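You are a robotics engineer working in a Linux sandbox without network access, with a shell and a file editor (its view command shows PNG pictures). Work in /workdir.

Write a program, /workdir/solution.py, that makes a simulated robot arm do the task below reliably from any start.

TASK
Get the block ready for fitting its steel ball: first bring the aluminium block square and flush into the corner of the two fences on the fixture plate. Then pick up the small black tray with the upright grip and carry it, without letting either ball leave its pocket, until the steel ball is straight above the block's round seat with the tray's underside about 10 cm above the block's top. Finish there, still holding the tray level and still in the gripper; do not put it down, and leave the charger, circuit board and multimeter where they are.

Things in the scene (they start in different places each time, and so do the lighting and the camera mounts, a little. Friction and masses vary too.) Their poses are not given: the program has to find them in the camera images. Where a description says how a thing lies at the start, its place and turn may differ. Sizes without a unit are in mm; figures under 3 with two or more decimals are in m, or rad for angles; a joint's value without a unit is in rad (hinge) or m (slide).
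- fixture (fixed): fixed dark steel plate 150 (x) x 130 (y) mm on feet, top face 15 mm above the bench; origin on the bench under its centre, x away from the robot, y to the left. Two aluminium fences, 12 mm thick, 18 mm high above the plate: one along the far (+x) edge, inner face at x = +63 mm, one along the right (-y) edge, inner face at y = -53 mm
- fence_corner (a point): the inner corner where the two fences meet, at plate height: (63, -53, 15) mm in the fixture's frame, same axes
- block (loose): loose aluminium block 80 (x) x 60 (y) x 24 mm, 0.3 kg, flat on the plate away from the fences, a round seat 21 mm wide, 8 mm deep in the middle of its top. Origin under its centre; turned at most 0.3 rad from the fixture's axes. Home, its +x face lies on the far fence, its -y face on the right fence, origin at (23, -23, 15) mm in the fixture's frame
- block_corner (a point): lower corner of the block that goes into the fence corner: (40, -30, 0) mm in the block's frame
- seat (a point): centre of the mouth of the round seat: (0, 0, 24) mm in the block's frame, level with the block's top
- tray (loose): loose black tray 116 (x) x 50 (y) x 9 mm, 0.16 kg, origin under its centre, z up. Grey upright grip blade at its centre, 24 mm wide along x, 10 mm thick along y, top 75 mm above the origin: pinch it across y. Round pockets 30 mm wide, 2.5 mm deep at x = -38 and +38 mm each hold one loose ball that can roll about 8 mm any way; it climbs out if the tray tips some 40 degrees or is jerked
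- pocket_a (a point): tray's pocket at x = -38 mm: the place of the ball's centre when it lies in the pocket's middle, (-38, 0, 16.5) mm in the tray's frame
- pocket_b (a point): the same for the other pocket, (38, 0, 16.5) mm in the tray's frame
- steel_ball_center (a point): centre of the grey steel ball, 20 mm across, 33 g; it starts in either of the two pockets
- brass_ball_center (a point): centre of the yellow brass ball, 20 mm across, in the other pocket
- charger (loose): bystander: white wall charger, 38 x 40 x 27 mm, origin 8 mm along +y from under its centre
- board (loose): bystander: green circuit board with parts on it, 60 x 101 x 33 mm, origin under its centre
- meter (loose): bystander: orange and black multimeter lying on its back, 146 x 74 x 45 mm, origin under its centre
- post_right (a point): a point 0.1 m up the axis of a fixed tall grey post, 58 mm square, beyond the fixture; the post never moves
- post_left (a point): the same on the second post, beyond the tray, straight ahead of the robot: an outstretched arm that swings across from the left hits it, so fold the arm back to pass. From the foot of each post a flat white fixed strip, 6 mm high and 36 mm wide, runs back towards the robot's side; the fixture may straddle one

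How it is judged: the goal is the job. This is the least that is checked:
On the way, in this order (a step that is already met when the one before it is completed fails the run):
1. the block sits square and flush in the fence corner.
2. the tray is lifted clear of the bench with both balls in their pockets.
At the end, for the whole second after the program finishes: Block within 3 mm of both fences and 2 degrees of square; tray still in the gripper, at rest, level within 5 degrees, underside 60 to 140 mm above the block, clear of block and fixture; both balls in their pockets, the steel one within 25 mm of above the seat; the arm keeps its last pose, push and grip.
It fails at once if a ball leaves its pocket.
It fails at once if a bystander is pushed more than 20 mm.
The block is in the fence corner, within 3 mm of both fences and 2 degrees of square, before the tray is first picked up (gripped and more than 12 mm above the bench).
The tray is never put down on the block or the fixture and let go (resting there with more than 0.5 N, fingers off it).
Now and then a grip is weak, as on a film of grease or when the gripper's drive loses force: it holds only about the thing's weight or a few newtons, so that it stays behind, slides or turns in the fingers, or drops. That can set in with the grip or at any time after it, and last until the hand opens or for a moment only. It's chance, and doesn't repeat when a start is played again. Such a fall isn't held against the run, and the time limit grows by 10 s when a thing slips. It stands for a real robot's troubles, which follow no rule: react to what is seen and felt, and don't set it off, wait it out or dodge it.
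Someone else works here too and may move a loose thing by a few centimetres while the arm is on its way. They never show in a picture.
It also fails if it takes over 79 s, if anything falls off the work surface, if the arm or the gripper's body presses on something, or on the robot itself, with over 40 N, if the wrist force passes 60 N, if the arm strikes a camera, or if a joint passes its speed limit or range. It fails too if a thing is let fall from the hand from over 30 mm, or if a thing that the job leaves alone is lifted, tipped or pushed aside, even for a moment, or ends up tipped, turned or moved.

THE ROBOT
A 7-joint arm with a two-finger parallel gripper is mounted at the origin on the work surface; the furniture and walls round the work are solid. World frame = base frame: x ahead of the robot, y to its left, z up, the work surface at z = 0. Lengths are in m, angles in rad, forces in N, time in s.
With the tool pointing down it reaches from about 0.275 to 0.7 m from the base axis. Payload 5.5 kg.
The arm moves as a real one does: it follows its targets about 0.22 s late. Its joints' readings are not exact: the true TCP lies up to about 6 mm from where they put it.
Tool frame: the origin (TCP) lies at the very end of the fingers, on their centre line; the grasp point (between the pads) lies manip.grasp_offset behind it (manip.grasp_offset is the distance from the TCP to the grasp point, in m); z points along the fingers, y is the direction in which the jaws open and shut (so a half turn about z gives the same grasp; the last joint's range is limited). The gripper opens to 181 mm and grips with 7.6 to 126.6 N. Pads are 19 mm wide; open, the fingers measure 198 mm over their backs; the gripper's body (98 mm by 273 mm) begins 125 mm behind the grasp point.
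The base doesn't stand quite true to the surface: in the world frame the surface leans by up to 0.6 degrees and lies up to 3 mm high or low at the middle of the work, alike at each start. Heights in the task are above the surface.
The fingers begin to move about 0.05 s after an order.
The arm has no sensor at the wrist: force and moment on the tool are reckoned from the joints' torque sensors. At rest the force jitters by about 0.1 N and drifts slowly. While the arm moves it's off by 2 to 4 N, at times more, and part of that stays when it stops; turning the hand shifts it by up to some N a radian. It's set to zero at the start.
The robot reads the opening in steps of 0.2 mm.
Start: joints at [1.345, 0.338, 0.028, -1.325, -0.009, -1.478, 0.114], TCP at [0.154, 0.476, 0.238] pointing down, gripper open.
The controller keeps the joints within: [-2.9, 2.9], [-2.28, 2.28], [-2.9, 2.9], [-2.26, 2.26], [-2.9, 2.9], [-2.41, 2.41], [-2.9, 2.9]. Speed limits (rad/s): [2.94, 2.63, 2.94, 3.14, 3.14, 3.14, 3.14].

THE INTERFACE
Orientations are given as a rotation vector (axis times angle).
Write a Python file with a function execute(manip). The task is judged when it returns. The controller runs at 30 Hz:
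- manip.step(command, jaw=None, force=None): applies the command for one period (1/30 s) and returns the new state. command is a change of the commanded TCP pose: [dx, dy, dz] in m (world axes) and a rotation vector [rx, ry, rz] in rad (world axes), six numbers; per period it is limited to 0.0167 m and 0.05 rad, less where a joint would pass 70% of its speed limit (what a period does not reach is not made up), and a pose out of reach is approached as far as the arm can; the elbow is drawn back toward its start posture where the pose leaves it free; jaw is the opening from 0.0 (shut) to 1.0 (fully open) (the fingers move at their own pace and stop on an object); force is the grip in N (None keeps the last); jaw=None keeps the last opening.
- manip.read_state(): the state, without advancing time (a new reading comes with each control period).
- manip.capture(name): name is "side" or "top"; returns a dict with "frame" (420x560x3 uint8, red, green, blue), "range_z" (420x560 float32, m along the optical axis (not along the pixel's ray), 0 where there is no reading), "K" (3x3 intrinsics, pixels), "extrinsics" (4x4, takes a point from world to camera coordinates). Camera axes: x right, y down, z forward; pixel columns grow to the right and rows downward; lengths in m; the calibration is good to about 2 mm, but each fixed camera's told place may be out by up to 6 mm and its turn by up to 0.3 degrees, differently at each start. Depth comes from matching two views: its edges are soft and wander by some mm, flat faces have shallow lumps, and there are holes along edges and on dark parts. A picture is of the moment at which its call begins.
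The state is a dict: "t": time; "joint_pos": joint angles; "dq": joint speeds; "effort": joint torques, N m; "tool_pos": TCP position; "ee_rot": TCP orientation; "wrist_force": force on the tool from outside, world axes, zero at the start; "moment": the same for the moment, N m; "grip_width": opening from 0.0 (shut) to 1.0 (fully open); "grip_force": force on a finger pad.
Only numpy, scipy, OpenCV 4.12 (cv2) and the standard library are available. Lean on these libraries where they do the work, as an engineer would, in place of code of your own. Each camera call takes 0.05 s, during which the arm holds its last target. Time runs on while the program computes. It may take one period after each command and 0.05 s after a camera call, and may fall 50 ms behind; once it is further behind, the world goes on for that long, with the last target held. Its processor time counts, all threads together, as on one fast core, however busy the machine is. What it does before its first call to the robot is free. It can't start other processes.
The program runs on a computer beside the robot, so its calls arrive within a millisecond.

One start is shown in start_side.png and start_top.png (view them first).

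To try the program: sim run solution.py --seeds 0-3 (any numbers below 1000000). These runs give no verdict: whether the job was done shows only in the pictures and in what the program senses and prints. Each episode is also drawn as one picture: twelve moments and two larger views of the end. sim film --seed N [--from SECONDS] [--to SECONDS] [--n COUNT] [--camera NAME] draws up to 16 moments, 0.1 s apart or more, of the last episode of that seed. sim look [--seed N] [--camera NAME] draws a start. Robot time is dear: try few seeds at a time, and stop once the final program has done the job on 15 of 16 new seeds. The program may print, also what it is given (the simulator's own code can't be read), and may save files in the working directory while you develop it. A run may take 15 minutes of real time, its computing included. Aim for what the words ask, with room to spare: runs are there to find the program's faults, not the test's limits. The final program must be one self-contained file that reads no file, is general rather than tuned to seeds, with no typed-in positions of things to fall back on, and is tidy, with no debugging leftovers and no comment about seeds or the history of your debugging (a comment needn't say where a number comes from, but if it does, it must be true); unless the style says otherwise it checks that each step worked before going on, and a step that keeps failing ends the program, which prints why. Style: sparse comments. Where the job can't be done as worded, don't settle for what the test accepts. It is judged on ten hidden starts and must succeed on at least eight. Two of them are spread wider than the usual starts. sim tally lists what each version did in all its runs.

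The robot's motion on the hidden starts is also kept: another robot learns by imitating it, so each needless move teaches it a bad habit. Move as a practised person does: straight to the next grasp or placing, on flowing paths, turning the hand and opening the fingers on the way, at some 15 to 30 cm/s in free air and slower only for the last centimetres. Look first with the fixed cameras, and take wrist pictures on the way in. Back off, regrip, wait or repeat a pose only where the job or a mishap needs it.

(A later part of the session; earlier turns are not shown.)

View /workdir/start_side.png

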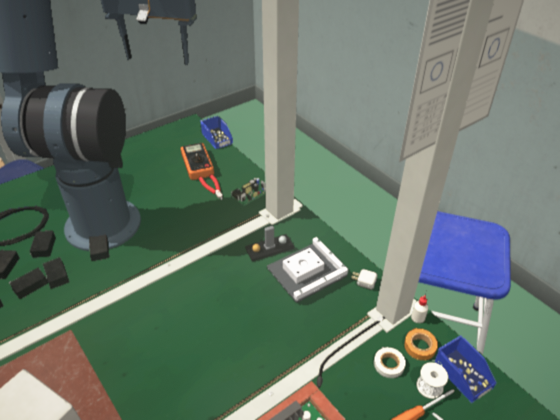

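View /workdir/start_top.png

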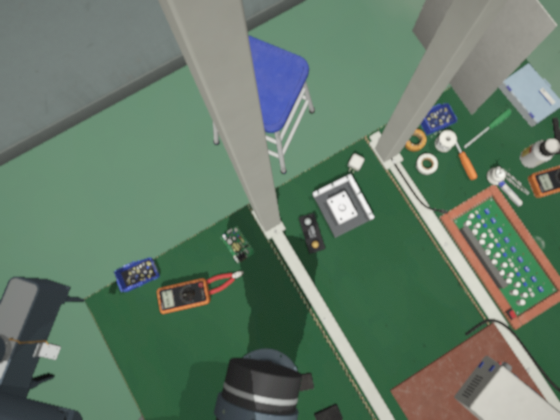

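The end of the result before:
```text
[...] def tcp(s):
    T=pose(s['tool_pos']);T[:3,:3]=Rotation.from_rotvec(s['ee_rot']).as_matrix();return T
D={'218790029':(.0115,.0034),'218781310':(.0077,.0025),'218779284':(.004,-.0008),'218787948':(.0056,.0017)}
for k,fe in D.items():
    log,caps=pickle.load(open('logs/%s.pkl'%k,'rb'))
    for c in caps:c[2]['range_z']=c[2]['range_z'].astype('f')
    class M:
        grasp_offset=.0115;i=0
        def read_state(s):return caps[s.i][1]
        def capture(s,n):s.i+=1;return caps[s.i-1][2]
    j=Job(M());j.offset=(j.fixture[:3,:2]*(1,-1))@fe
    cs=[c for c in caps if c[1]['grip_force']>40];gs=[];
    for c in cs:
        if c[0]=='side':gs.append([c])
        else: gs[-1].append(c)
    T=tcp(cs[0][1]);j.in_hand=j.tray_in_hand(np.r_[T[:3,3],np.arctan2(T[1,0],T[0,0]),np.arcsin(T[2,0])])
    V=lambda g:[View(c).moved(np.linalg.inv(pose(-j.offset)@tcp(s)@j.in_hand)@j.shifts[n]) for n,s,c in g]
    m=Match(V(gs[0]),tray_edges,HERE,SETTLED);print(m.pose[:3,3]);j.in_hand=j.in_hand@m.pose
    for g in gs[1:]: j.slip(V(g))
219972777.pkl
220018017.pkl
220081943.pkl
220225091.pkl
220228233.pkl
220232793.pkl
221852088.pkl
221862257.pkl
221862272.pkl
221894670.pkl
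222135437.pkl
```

```bash
cd /workdir/dev; export OMP_NUM_THREADS=1; cat > t15.py <<'E'
import sys,pickle,glob,io,contextlib
import sol;from sol import *
np.set_printoptions(precision=4,suppress=True,linewidth=200)
def tcp(s):
    T=pose(s['tool_pos']);T[:3,:3]=Rotation.from_rotvec(s['ee_rot']).as_matrix();return T
for f in sorted(glob.glob('logs/*'))[3:]:
    log,caps=pickle.load(open(f,'rb'))
    for c in caps:c[2]['range_z']=c[2]['range_z'].astype('f')
    class M:
        grasp_offset=.0115;i=0
        def read_state(s):return caps[s.i][1]
        def capture(s,n):s.i+=1;return caps[s.i-1][2]
    with contextlib.redirect_stdout(io.StringIO()): j=Job(M())
    cs=[c for c in caps if c[1]['grip_force']>40]
    T=tcp(cs[0][1]);j.in_hand=j.tray_in_hand(np.r_[T[:3,3],np.arctan2(T[1,0],T[0,0]),np.arcsin(T[2,0])])
    V=lambda g:[View(c).moved(np.linalg.inv(tcp(s)@j.in_hand)@j.shifts[n]) for n,s,c in g]
    m=Match(V(cs[-2:]),tray_model,HERE,[offsets((.001,.001,0,0,0),(12,12,0,0,0))]);j.in_hand=j.in_hand@m.pose
    print(f,[c[0] for c in cs[-2:]],m.pose[:2,3])
    for P,C in ((BRASS_POCKET,BRASS),(STEEL_POCKET,STEEL)):
        print('  ',j.find_ball(V(cs[-2:]),P,C)-P)
E
python3 t15.py
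```

```text
logs/220225091.pkl ['side', 'top'] [ 0.002 -0.002]
ball 0.81 2.00 True
   [0.    0.003 0.   ]
ball 0.58 0.50 False
   [0. 0. 0.]
logs/220228233.pkl ['side', 'top'] [0.002 0.001]
ball 0.89 1.00 True
   [0.002 0.006 0.   ]
ball 0.86 1.00 True
   [0.003 0.    0.   ]
logs/220232793.pkl ['side', 'top'] [ 0.002 -0.004]
ball 0.94 1.83 True
   [0.004 0.007 0.   ]
ball 0.89 1.00 True
   [ 0.002 -0.002  0.   ]
logs/221852088.pkl ['side', 'top'] [-0.001  0.   ]
ball 0.89 1.00 True
   [-0.009 -0.007  0.   ]
ball 0.76 1.00 True
   [-0.006 -0.007  0.   ]
logs/221862257.pkl ['side', 'top'] [0.001 0.001]
ball 0.76 1.50 False
   [-0.003  0.004  0.   ]
ball 0.48 0.33 False
   [0. 0. 0.]
logs/221862272.pkl ['side', 'top'] [ 0.005 -0.003]
ball 0.85 1.00 True
   [0.    0.008 0.   ]
ball 0.71 1.17 False
   [0.    0.002 0.   ]
logs/221894670.pkl ['side', 'top'] [-0.007 -0.004]
ball 0.96 1.00 True
   [-0.004  0.     0.   ]
ball 0.77 0.50 False
   [0. 0. 0.]
logs/222135437.pkl ['side', 'top'] [-0.001  0.005]
ball 0.10 0.83 False
   [0. 0. 0.]
ball 0.45 1.00 True
   [-0.007 -0.005  0.   ]
```

```bash
cd /workdir; awk 'length>110{print FNR": "length}' solution.py; grep -n "print\|seed\|#" solution.py; python3 -m pyflakes solution.py 2>&1 | head; sed -n '/def push_point/,/---- the tray/p' solution.py; sim run solution.py --seeds 220-223
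```

```text
23:STEEL_POCKET = np.array([0.038, 0, 0.0165])  # the tray's +x is taken to point at the steel ball
35:CLEAR_Z = 0.1  # fingertips pass over the tray's blade
37:LOOK_AT = (36, 20, 4)  # periods before the end of an approach
42:STANDOFF = np.array([-0.024, 0.016, 0])  # left finger first: the other way the block can jam askew
43:# the hand's heading on the block and its lean, best first; the later ones make room for the posts
46:PUSH_FORCE = np.array([14.0, 8.0])  # against the far and the right fence
55:ROLL = 0.005  # the balls roll on as the tray stops
84:# ---------------------------------------------------------------- vision
85:# A model is a list of point pairs astride a thing's edges, each with the colour contrast
86:# expected between them. Depth is too rough for poses: it marks obstacles and hidden points.
88:# weights on (log brightness, greenness, yellowness, dark spot)
119:    # a fence's side may look like its top or like the plate, so both its edges are tried
257:# ---------------------------------------------------------------- arm model
264:# spheres (x, y, z, radius) that cover the links, by link
340:# ---------------------------------------------------------------- motion
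432:        # a capture holds the target, so get ahead first where the joints have speed to spare
491:# ---------------------------------------------------------------- the job
514:        # each camera is shifted so that it sees the fixture where both together put it
568:    # ---- the block
627:            # the servo builds up force while the target leads the hand, so load cuts the lead
641:        # a push can end short of the true place but never beyond it, so the farthest one counts
655:    # ---- the tray
801:            # a light grip lets the blade give when the tray meets the bench
850:        print("Done: block seen %.1f mm and %.1f degrees from home, steel ball %.1f mm from above the seat."
862:                print("Trying again:", trouble)
865:        print("Stopped:", failure)
    def push_point(self, block, heading, lean):
        """Waypoint at which the open fingers touch the block to either side of its free corner."""
        angle, half = heading - yaw_of(block), PUSH_GAP / 2
        between = apply(block, (-0.04 - half * np.sin(angle), 0.03 - half * np.cos(angle), PUSH_HEIGHT))
        tip = between - PAD_WIDTH / 2 * np.cos(lean) * pose(yaw=heading)[:3, 0]
        return np.r_[tip + self.offset, heading, lean]

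    def head_for_block(self):
        rise, options, routes, costs = self.rise(), [], [], []
        here = rise[-1][0] if rise else self.arm.head()
        for rank, (angle, lean) in enumerate(STANCES):
            stance = (yaw_of(self.fixture) + angle, lean)
            start = self.push_point(self.block @ pose(STANDOFF), yaw_of(self.block) + angle, lean)
            for arc in arcs(here, at_height(start, CLEAR_Z)):
                routes.append(rise + arc + [(moved(start, 0.025 * UP), 0.16), (start, 0.08),
                                            (self.push_point(self.home, *stance), 0.03)])
                costs.append(timed(here, arc)[0][-1] + 0.2 * rank ** 2)
                options.append(stance)
        best, stretch = self.arm.choose(self.posts, routes, costs)
        self.arm.go(routes[best][:-1], stretch[:-1])
        return options[best]

    def reach_block(self):
        arm = self.arm
        stance, aimed = self.head_for_block(), self.block
        while arm.queue:
            arm.step(gap=PUSH_GAP, force=GRIP_FORCE)
            arm.check_bump()
            if len(arm.queue) in LOOK_AT:
                self.find_block([self.look("side")])
                if self.has_moved(self.block, aimed):
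                    stance, aimed = self.head_for_block(), self.block
        return stance

    def push_block(self, stance):
        """Turn the block square onto the right fence, then slide it along until the far one stops it."""
        arm = self.arm
        axes = (self.fixture[:3, :2] * (1, -1)).T
        goal = self.push_point(self.home, *stance)[:3]
        start, bias = axes @ arm.head()[:3], arm.force(8)
        aim, speed, turned = start, np.zeros(2), 0.0
        turn, touch = stance[0] - arm.head()[3], max((axes @ goal - start)[1] - STANDOFF[1], 0.01)
        places, on_fence, in_corner = deque(maxlen=4), False, False
        for _ in range(round(10 / DT)):
            place, load = axes @ arm.state["tool_pos"], -axes @ (arm.force(2) - bias)
            left = axes @ goal - aim
            places.append(place)
            stalled = (np.ptp(places, axis=0) < 0.0005) & (load > 0.65 * PUSH_FORCE)
            stalled = (stalled | (load > PUSH_FORCE)) & (left < 0.02)
            in_corner = on_fence and stalled[0]
            on_fence = on_fence or stalled[1]
            if in_corner or np.linalg.norm(arm.force(1) - bias) > 35 or left.min() < -0.025:
                break
            wanted = np.clip(3 * (left - 0.004), CREEP, 0.06)
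            if not on_fence:
                wanted[0] = np.clip(3 * (left[0] - SLIDE_IN), 0, 0.06)
            speed = np.minimum(wanted, speed + 0.25 * DT)
            # the servo builds up force while the target leads the hand, so load cuts the lead
            ease = np.minimum((PUSH_FORCE - load) / 5, 2)
            lead = ease * (0.02 if load.max() < 4 else LAG * np.maximum(speed, CREEP))
            aim = np.minimum(aim + speed * DT, place + np.clip(lead, -0.0016, 0.02))
            turned = max(turned, np.interp(left[1], (0.005, touch), (1, 0)))
            arm.step(np.r_[(aim - start) @ axes, turned * turn, 0])
        felt = (arm.state["tool_pos"] - goal) * FLAT
        self.back_off(stance)
        if not in_corner:
            self.block = pose(felt) @ self.home
            arm.go(self.rise())
            arm.finish()
            self.find_block([self.look("side")])
            raise Retry("the fences did not stop the block where expected")
        # a push can end short of the true place but never beyond it, so the farthest one counts
        self.farthest = np.maximum(self.farthest, axes @ (self.offset + felt))
        self.block, self.block_seen, self.offset = self.home, False, self.farthest @ axes

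    def back_off(self, stance):
        """The fingers part first: the arm is slow to reverse and would drag the block along."""
        arm = self.arm
        contact, back = np.r_[arm.state["tool_pos"], stance], -pose(yaw=stance[0])[:3, 0]
        arm.pressing_until = arm.state["t"] + 1.1
        arm.restart(moved(contact, 0.003 * back))
        arm.go([(moved(contact, 0.015 * back + 0.003 * UP), 0.1)])
        while arm.queue:
            arm.step(gap=PUSH_GAP + 0.014)

    # ---- the tray
seed 220: ran (14.93 s, 0.13 s of it while the program computed)
  peaks (forces smoothed over 0.04 s; joint_speed as a share of its limit): {'wrist_N': 20.85, 'joint_speed': 0.43}
  printed:
    Done: block seen 1.0 mm and 0.3 degrees from home, steel ball 2.8 mm from above the seat.
seed 221: ran (14.94 s, 0.21 s of it while the program computed)
  peaks (forces smoothed over 0.04 s; joint_speed as a share of its limit): {'wrist_N': 22.14, 'joint_speed': 0.45}
  printed:
    Done: block seen 1.0 mm and 0.0 degrees from home, steel ball 2.5 mm from above the seat.
seed 222: ran (14.37 s, 0.27 s of it while the program computed)
  peaks (forces smoothed over 0.04 s; joint_speed as a share of its limit): {'wrist_N': 27.58, 'joint_speed': 0.43}
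  printed:
    Done: block seen 0.7 mm and 0.0 degrees from home, steel ball 4.4 mm from above the seat.
seed 223: ran (15.26 s, 0.12 s of it while the program computed)
  peaks (forces smoothed over 0.04 s; joint_speed as a share of its limit): {'wrist_N': 20.92, 'joint_speed': 0.45}
  printed:
    Done: block seen 1.3 mm and 0.3 degrees from home, steel ball 2.3 mm from above the seat.
seed 220 drawn, picture: /workdir/pics/film_54_220.png
seed 221 drawn, picture: /workdir/pics/film_54_221.png
seed 222 drawn, picture: /workdir/pics/film_54_222.png
seed 223 drawn, picture: /workdir/pics/film_54_223.png
4 run
```

```bash
cd /workdir; sim run solution.py --seeds 224-229
```

```text
seed 224: ran (15.33 s, 0.22 s of it while the program computed)
  peaks (forces smoothed over 0.04 s; joint_speed as a share of its limit): {'wrist_N': 28.36, 'joint_speed': 0.44}
  printed:
    Done: block seen 0.3 mm and 0.0 degrees from home, steel ball 6.1 mm from above the seat.
seed 225: ran (18.1 s, 0.2 s of it while the program computed)
  peaks (forces smoothed over 0.04 s; joint_speed as a share of its limit): {'wrist_N': 27.02, 'joint_speed': 0.45}
  printed:
    Trying again: the grip on the tray gave way
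    Done: block seen 1.0 mm and 0.3 degrees from home, steel ball 4.7 mm from above the seat.
seed 226: ran (15.32 s, 0.19 s of it while the program computed)
  peaks (forces smoothed over 0.04 s; joint_speed as a share of its limit): {'wrist_N': 23.08, 'joint_speed': 0.44}
  printed:
    Done: block seen 0.3 mm and 0.0 degrees from home, steel ball 1.5 mm from above the seat.
seed 227: ran (18.07 s, 0.22 s of it while the program computed)
  peaks (forces smoothed over 0.04 s; joint_speed as a share of its limit): {'wrist_N': 19.69, 'joint_speed': 0.44}
  printed:
    Trying again: the grip on the tray gave way
    Done: block seen 1.0 mm and 0.3 degrees from home, steel ball 8.7 mm from above the seat.
seed 228: ran (17.93 s, 0.17 s of it while the program computed)
  peaks (forces smoothed over 0.04 s; joint_speed as a share of its limit): {'wrist_N': 28.07, 'joint_speed': 0.44}
  printed:
    Trying again: the grip on the tray gave way
    Done: block seen 1.0 mm and 0.0 degrees from home, steel ball 2.9 mm from above the seat.
seed 229: ran (15.94 s, 0.17 s of it while the program computed)
  peaks (forces smoothed over 0.04 s; joint_speed as a share of its limit): {'wrist_N': 18.06, 'joint_speed': 0.46}
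  printed:
    Done: block seen 0.3 mm and 0.3 degrees from home, steel ball 4.4 mm from above the seat.
seed 224 drawn, picture: /workdir/pics/film_60_224.png
seed 225 drawn, picture: /workdir/pics/film_60_225.png
seed 226 drawn, picture: /workdir/pics/film_60_226.png
seed 227 drawn, picture: /workdir/pics/film_60_227.png
seed 228 drawn, picture: /workdir/pics/film_60_228.png
seed 229 drawn, picture: /workdir/pics/film_60_229.png
6 run
```

View /workdir/pics/film_60_227.png

```bash
cd /workdir; sim run solution.py --seeds 230-235
```

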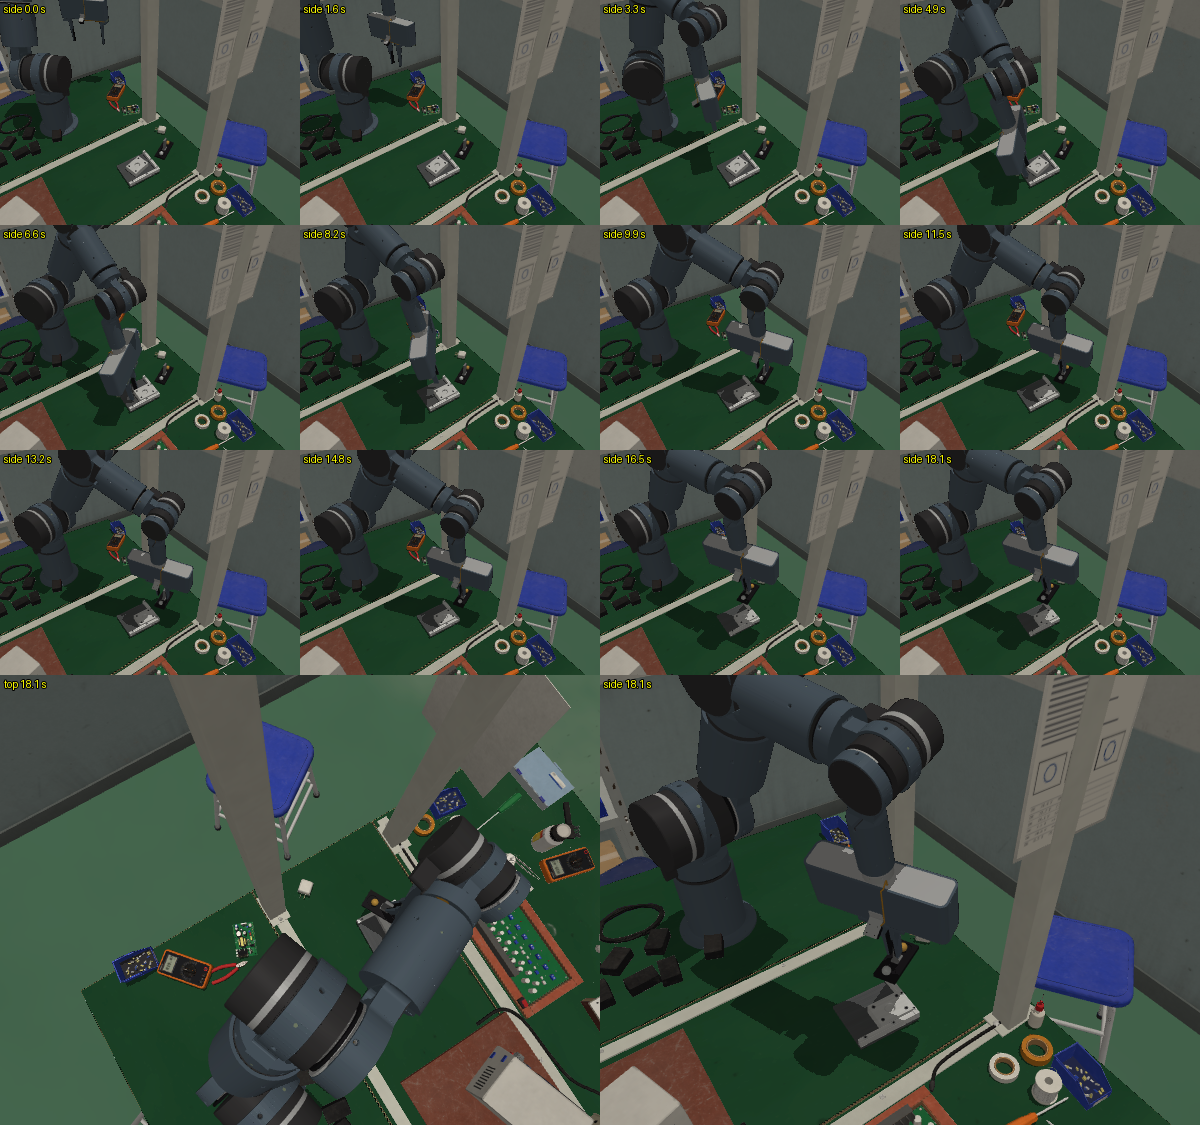

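```text
seed 230: ran (16.0 s, 0.18 s of it while the program computed)
  peaks (forces smoothed over 0.04 s; joint_speed as a share of its limit): {'wrist_N': 27.27, 'joint_speed': 0.46}
  printed:
    Done: block seen 0.5 mm and 0.3 degrees from home, steel ball 2.6 mm from above the seat.
seed 231: ran (14.85 s, 0.18 s of it while the program computed)
  peaks (forces smoothed over 0.04 s; joint_speed as a share of its limit): {'wrist_N': 26.29, 'joint_speed': 0.43}
  printed:
    Done: block seen 0.8 mm and 0.3 degrees from home, steel ball 1.3 mm from above the seat.
seed 232: ran (16.83 s, 0.17 s of it while the program computed)
  peaks (forces smoothed over 0.04 s; joint_speed as a share of its limit): {'wrist_N': 22.05, 'joint_speed': 0.38}
  printed:
    Done: block seen 0.4 mm and 0.0 degrees from home, steel ball 3.5 mm from above the seat.
seed 233: ran (16.02 s, 0.2 s of it while the program computed)
  peaks (forces smoothed over 0.04 s; joint_speed as a share of its limit): {'wrist_N': 29.59, 'joint_speed': 0.46}
  printed:
    Done: block seen 0.7 mm and 0.0 degrees from home, steel ball 1.5 mm from above the seat.
seed 234: ran (16.15 s, 0.18 s of it while the program computed)
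  peaks (forces smoothed over 0.04 s; joint_speed as a share of its limit): {'wrist_N': 20.27, 'joint_speed': 0.43}
  printed:
    Done: block seen 1.7 mm and 0.7 degrees from home, steel ball 2.9 mm from above the seat.
seed 235: ran (15.87 s, 0.15 s of it while the program computed)
  peaks (forces smoothed over 0.04 s; joint_speed as a share of its limit): {'wrist_N': 22.02, 'joint_speed': 0.4}
  printed:
    Done: block seen 1.6 mm and 0.3 degrees from home, steel ball 4.3 mm from above the seat.
seed 230 drawn, picture: /workdir/pics/film_66_230.png
seed 231 drawn, picture: /workdir/pics/film_66_231.png
seed 232 drawn, picture: /workdir/pics/film_66_232.png
seed 233 drawn, picture: /workdir/pics/film_66_233.png
seed 234 drawn, picture: /workdir/pics/film_66_234.png
seed 235 drawn, picture: /workdir/pics/film_66_235.png
6 run
```

```bash
cd /workdir; python3 - <<'E'
import cv2,glob,numpy as np
ims=[]
for s in range(220,236):
    im=cv2.imread(sorted(glob.glob(f'pics/film_*_{s}.png'))[-1])
    a=im[820:980,320:480]; b=im[905:1065,810:970]
    t=cv2.convertScaleAbs(cv2.resize(np.hstack([a,b]),None,fx=1.5,fy=1.5,interpolation=cv2.INTER_CUBIC),alpha=1.25)
    cv2.putText(t,str(s),(4,16),0,.55,(0,255,255),2);ims.append(t)
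cv2.imwrite('dev/a.png',np.vstack([np.hstack(ims[k:k+4]) for k in range(0,16,4)]))
E
sim tally | tail -9; grep -n "^import\|^from\|open(" solution.py; wc -l solution.py
```

View /workdir/dev/a.png

```text
version 11, dev/runB.py: 1 runs, on seeds 11; peak wrist force 21 N, highest fall 20 mm, largest shift of a thing to be left alone 0 mm
version 12, dev/runC.py: 1 runs, on seeds 89; peak wrist force 18 N, highest fall 2 mm, largest shift of a thing to be left alone 0 mm
version 13, solution.py: 8 runs, on seeds 200-207; peak wrist force 35 N, highest fall 2 mm, largest shift of a thing to be left alone 0 mm
version 14, dev/run.py: 3 runs, on seeds 200-201,203; peak wrist force 35 N, highest fall 2 mm, largest shift of a thing to be left alone 0 mm
version 15, dev/run.py: 3 runs, on seeds 200-201,203; peak wrist force 30 N, highest fall 0 mm, largest shift of a thing to be left alone 0 mm
version 16, dev/run.py: 4 runs, on seeds 13,89,201,205; peak wrist force 26 N, highest fall 1 mm, largest shift of a thing to be left alone 0 mm
version 17, solution.py: 8 runs, on seeds 210-217; peak wrist force 25 N, highest fall 0 mm, largest shift of a thing to be left alone 0 mm
version 18, dev/run.py: 1 runs, on seeds 217; peak wrist force 23 N, highest fall 0 mm, largest shift of a thing to be left alone 0 mm
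version 19, solution.py as it stands: 16 runs, on seeds 220-235; peak wrist force 30 N, highest fall 1 mm, largest shift of a thing to be left alone 0 mm
2:import copy
3:import itertools
4:from collections import deque
6:import cv2
7:import numpy as np
8:from scipy.interpolate import make_interp_spline
9:from scipy.ndimage import maximum_filter
10:from scipy.spatial.transform import Rotation
865 solution.py
```

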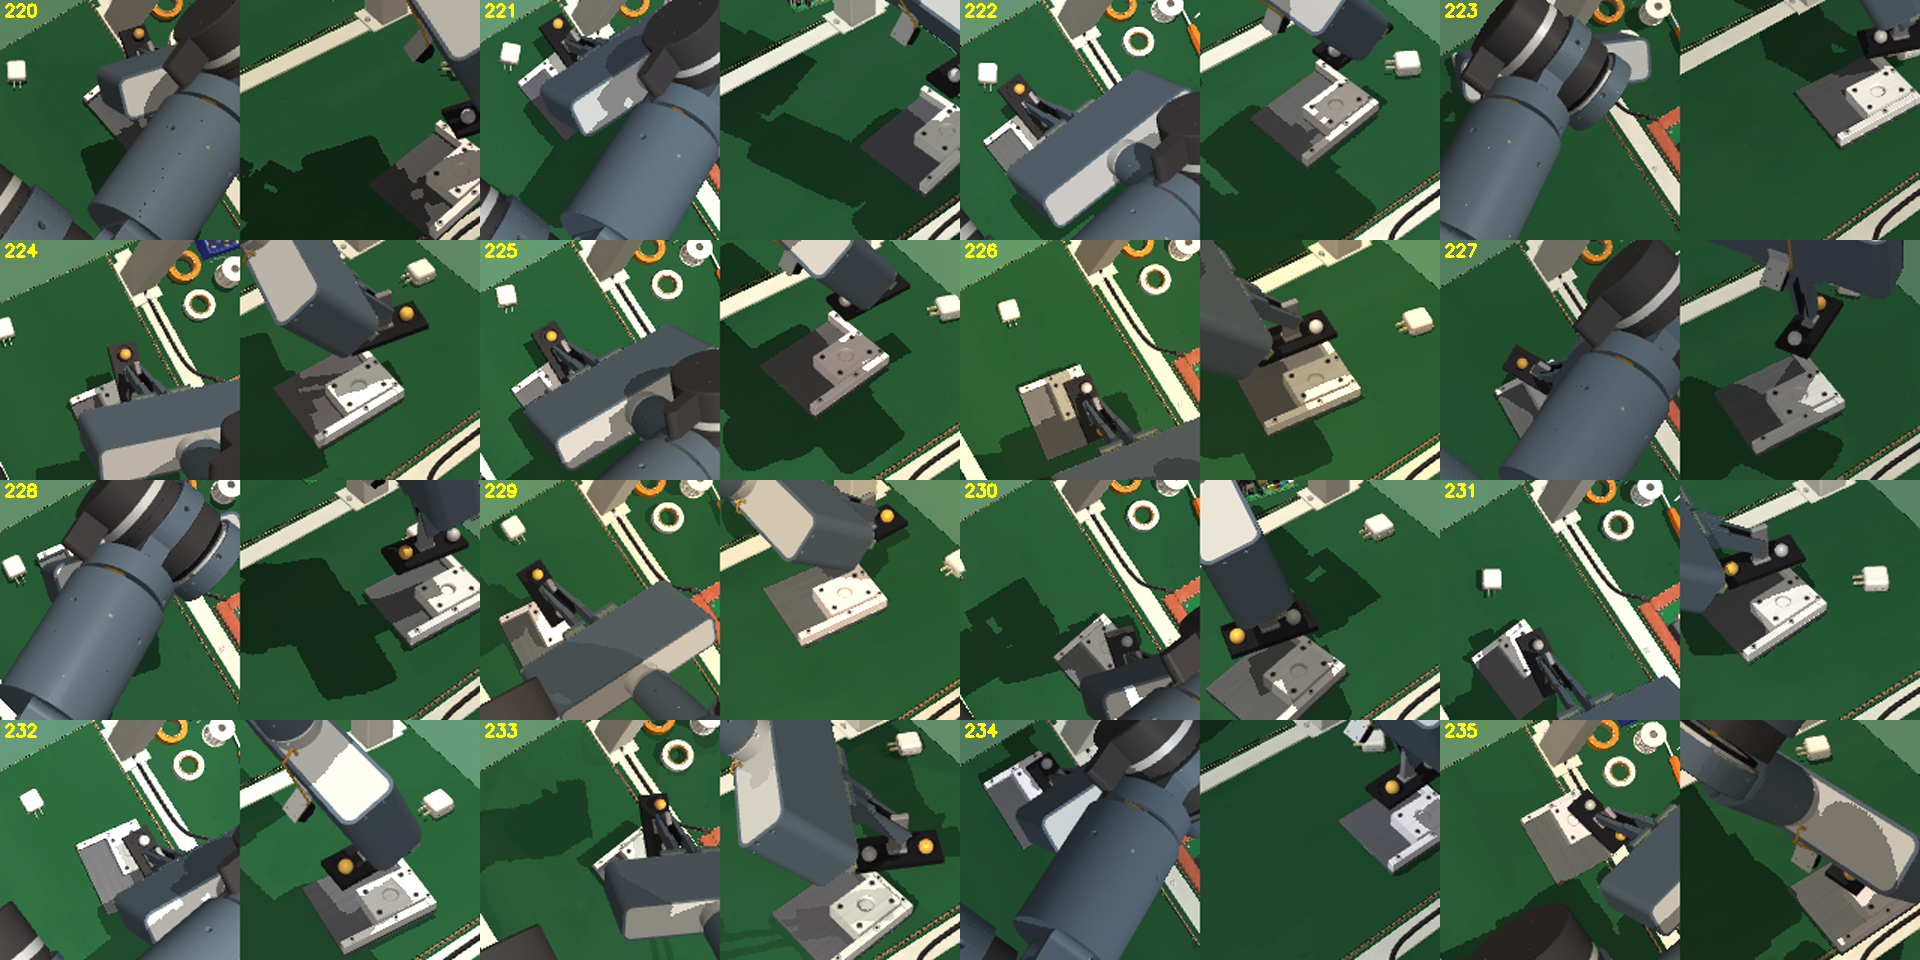

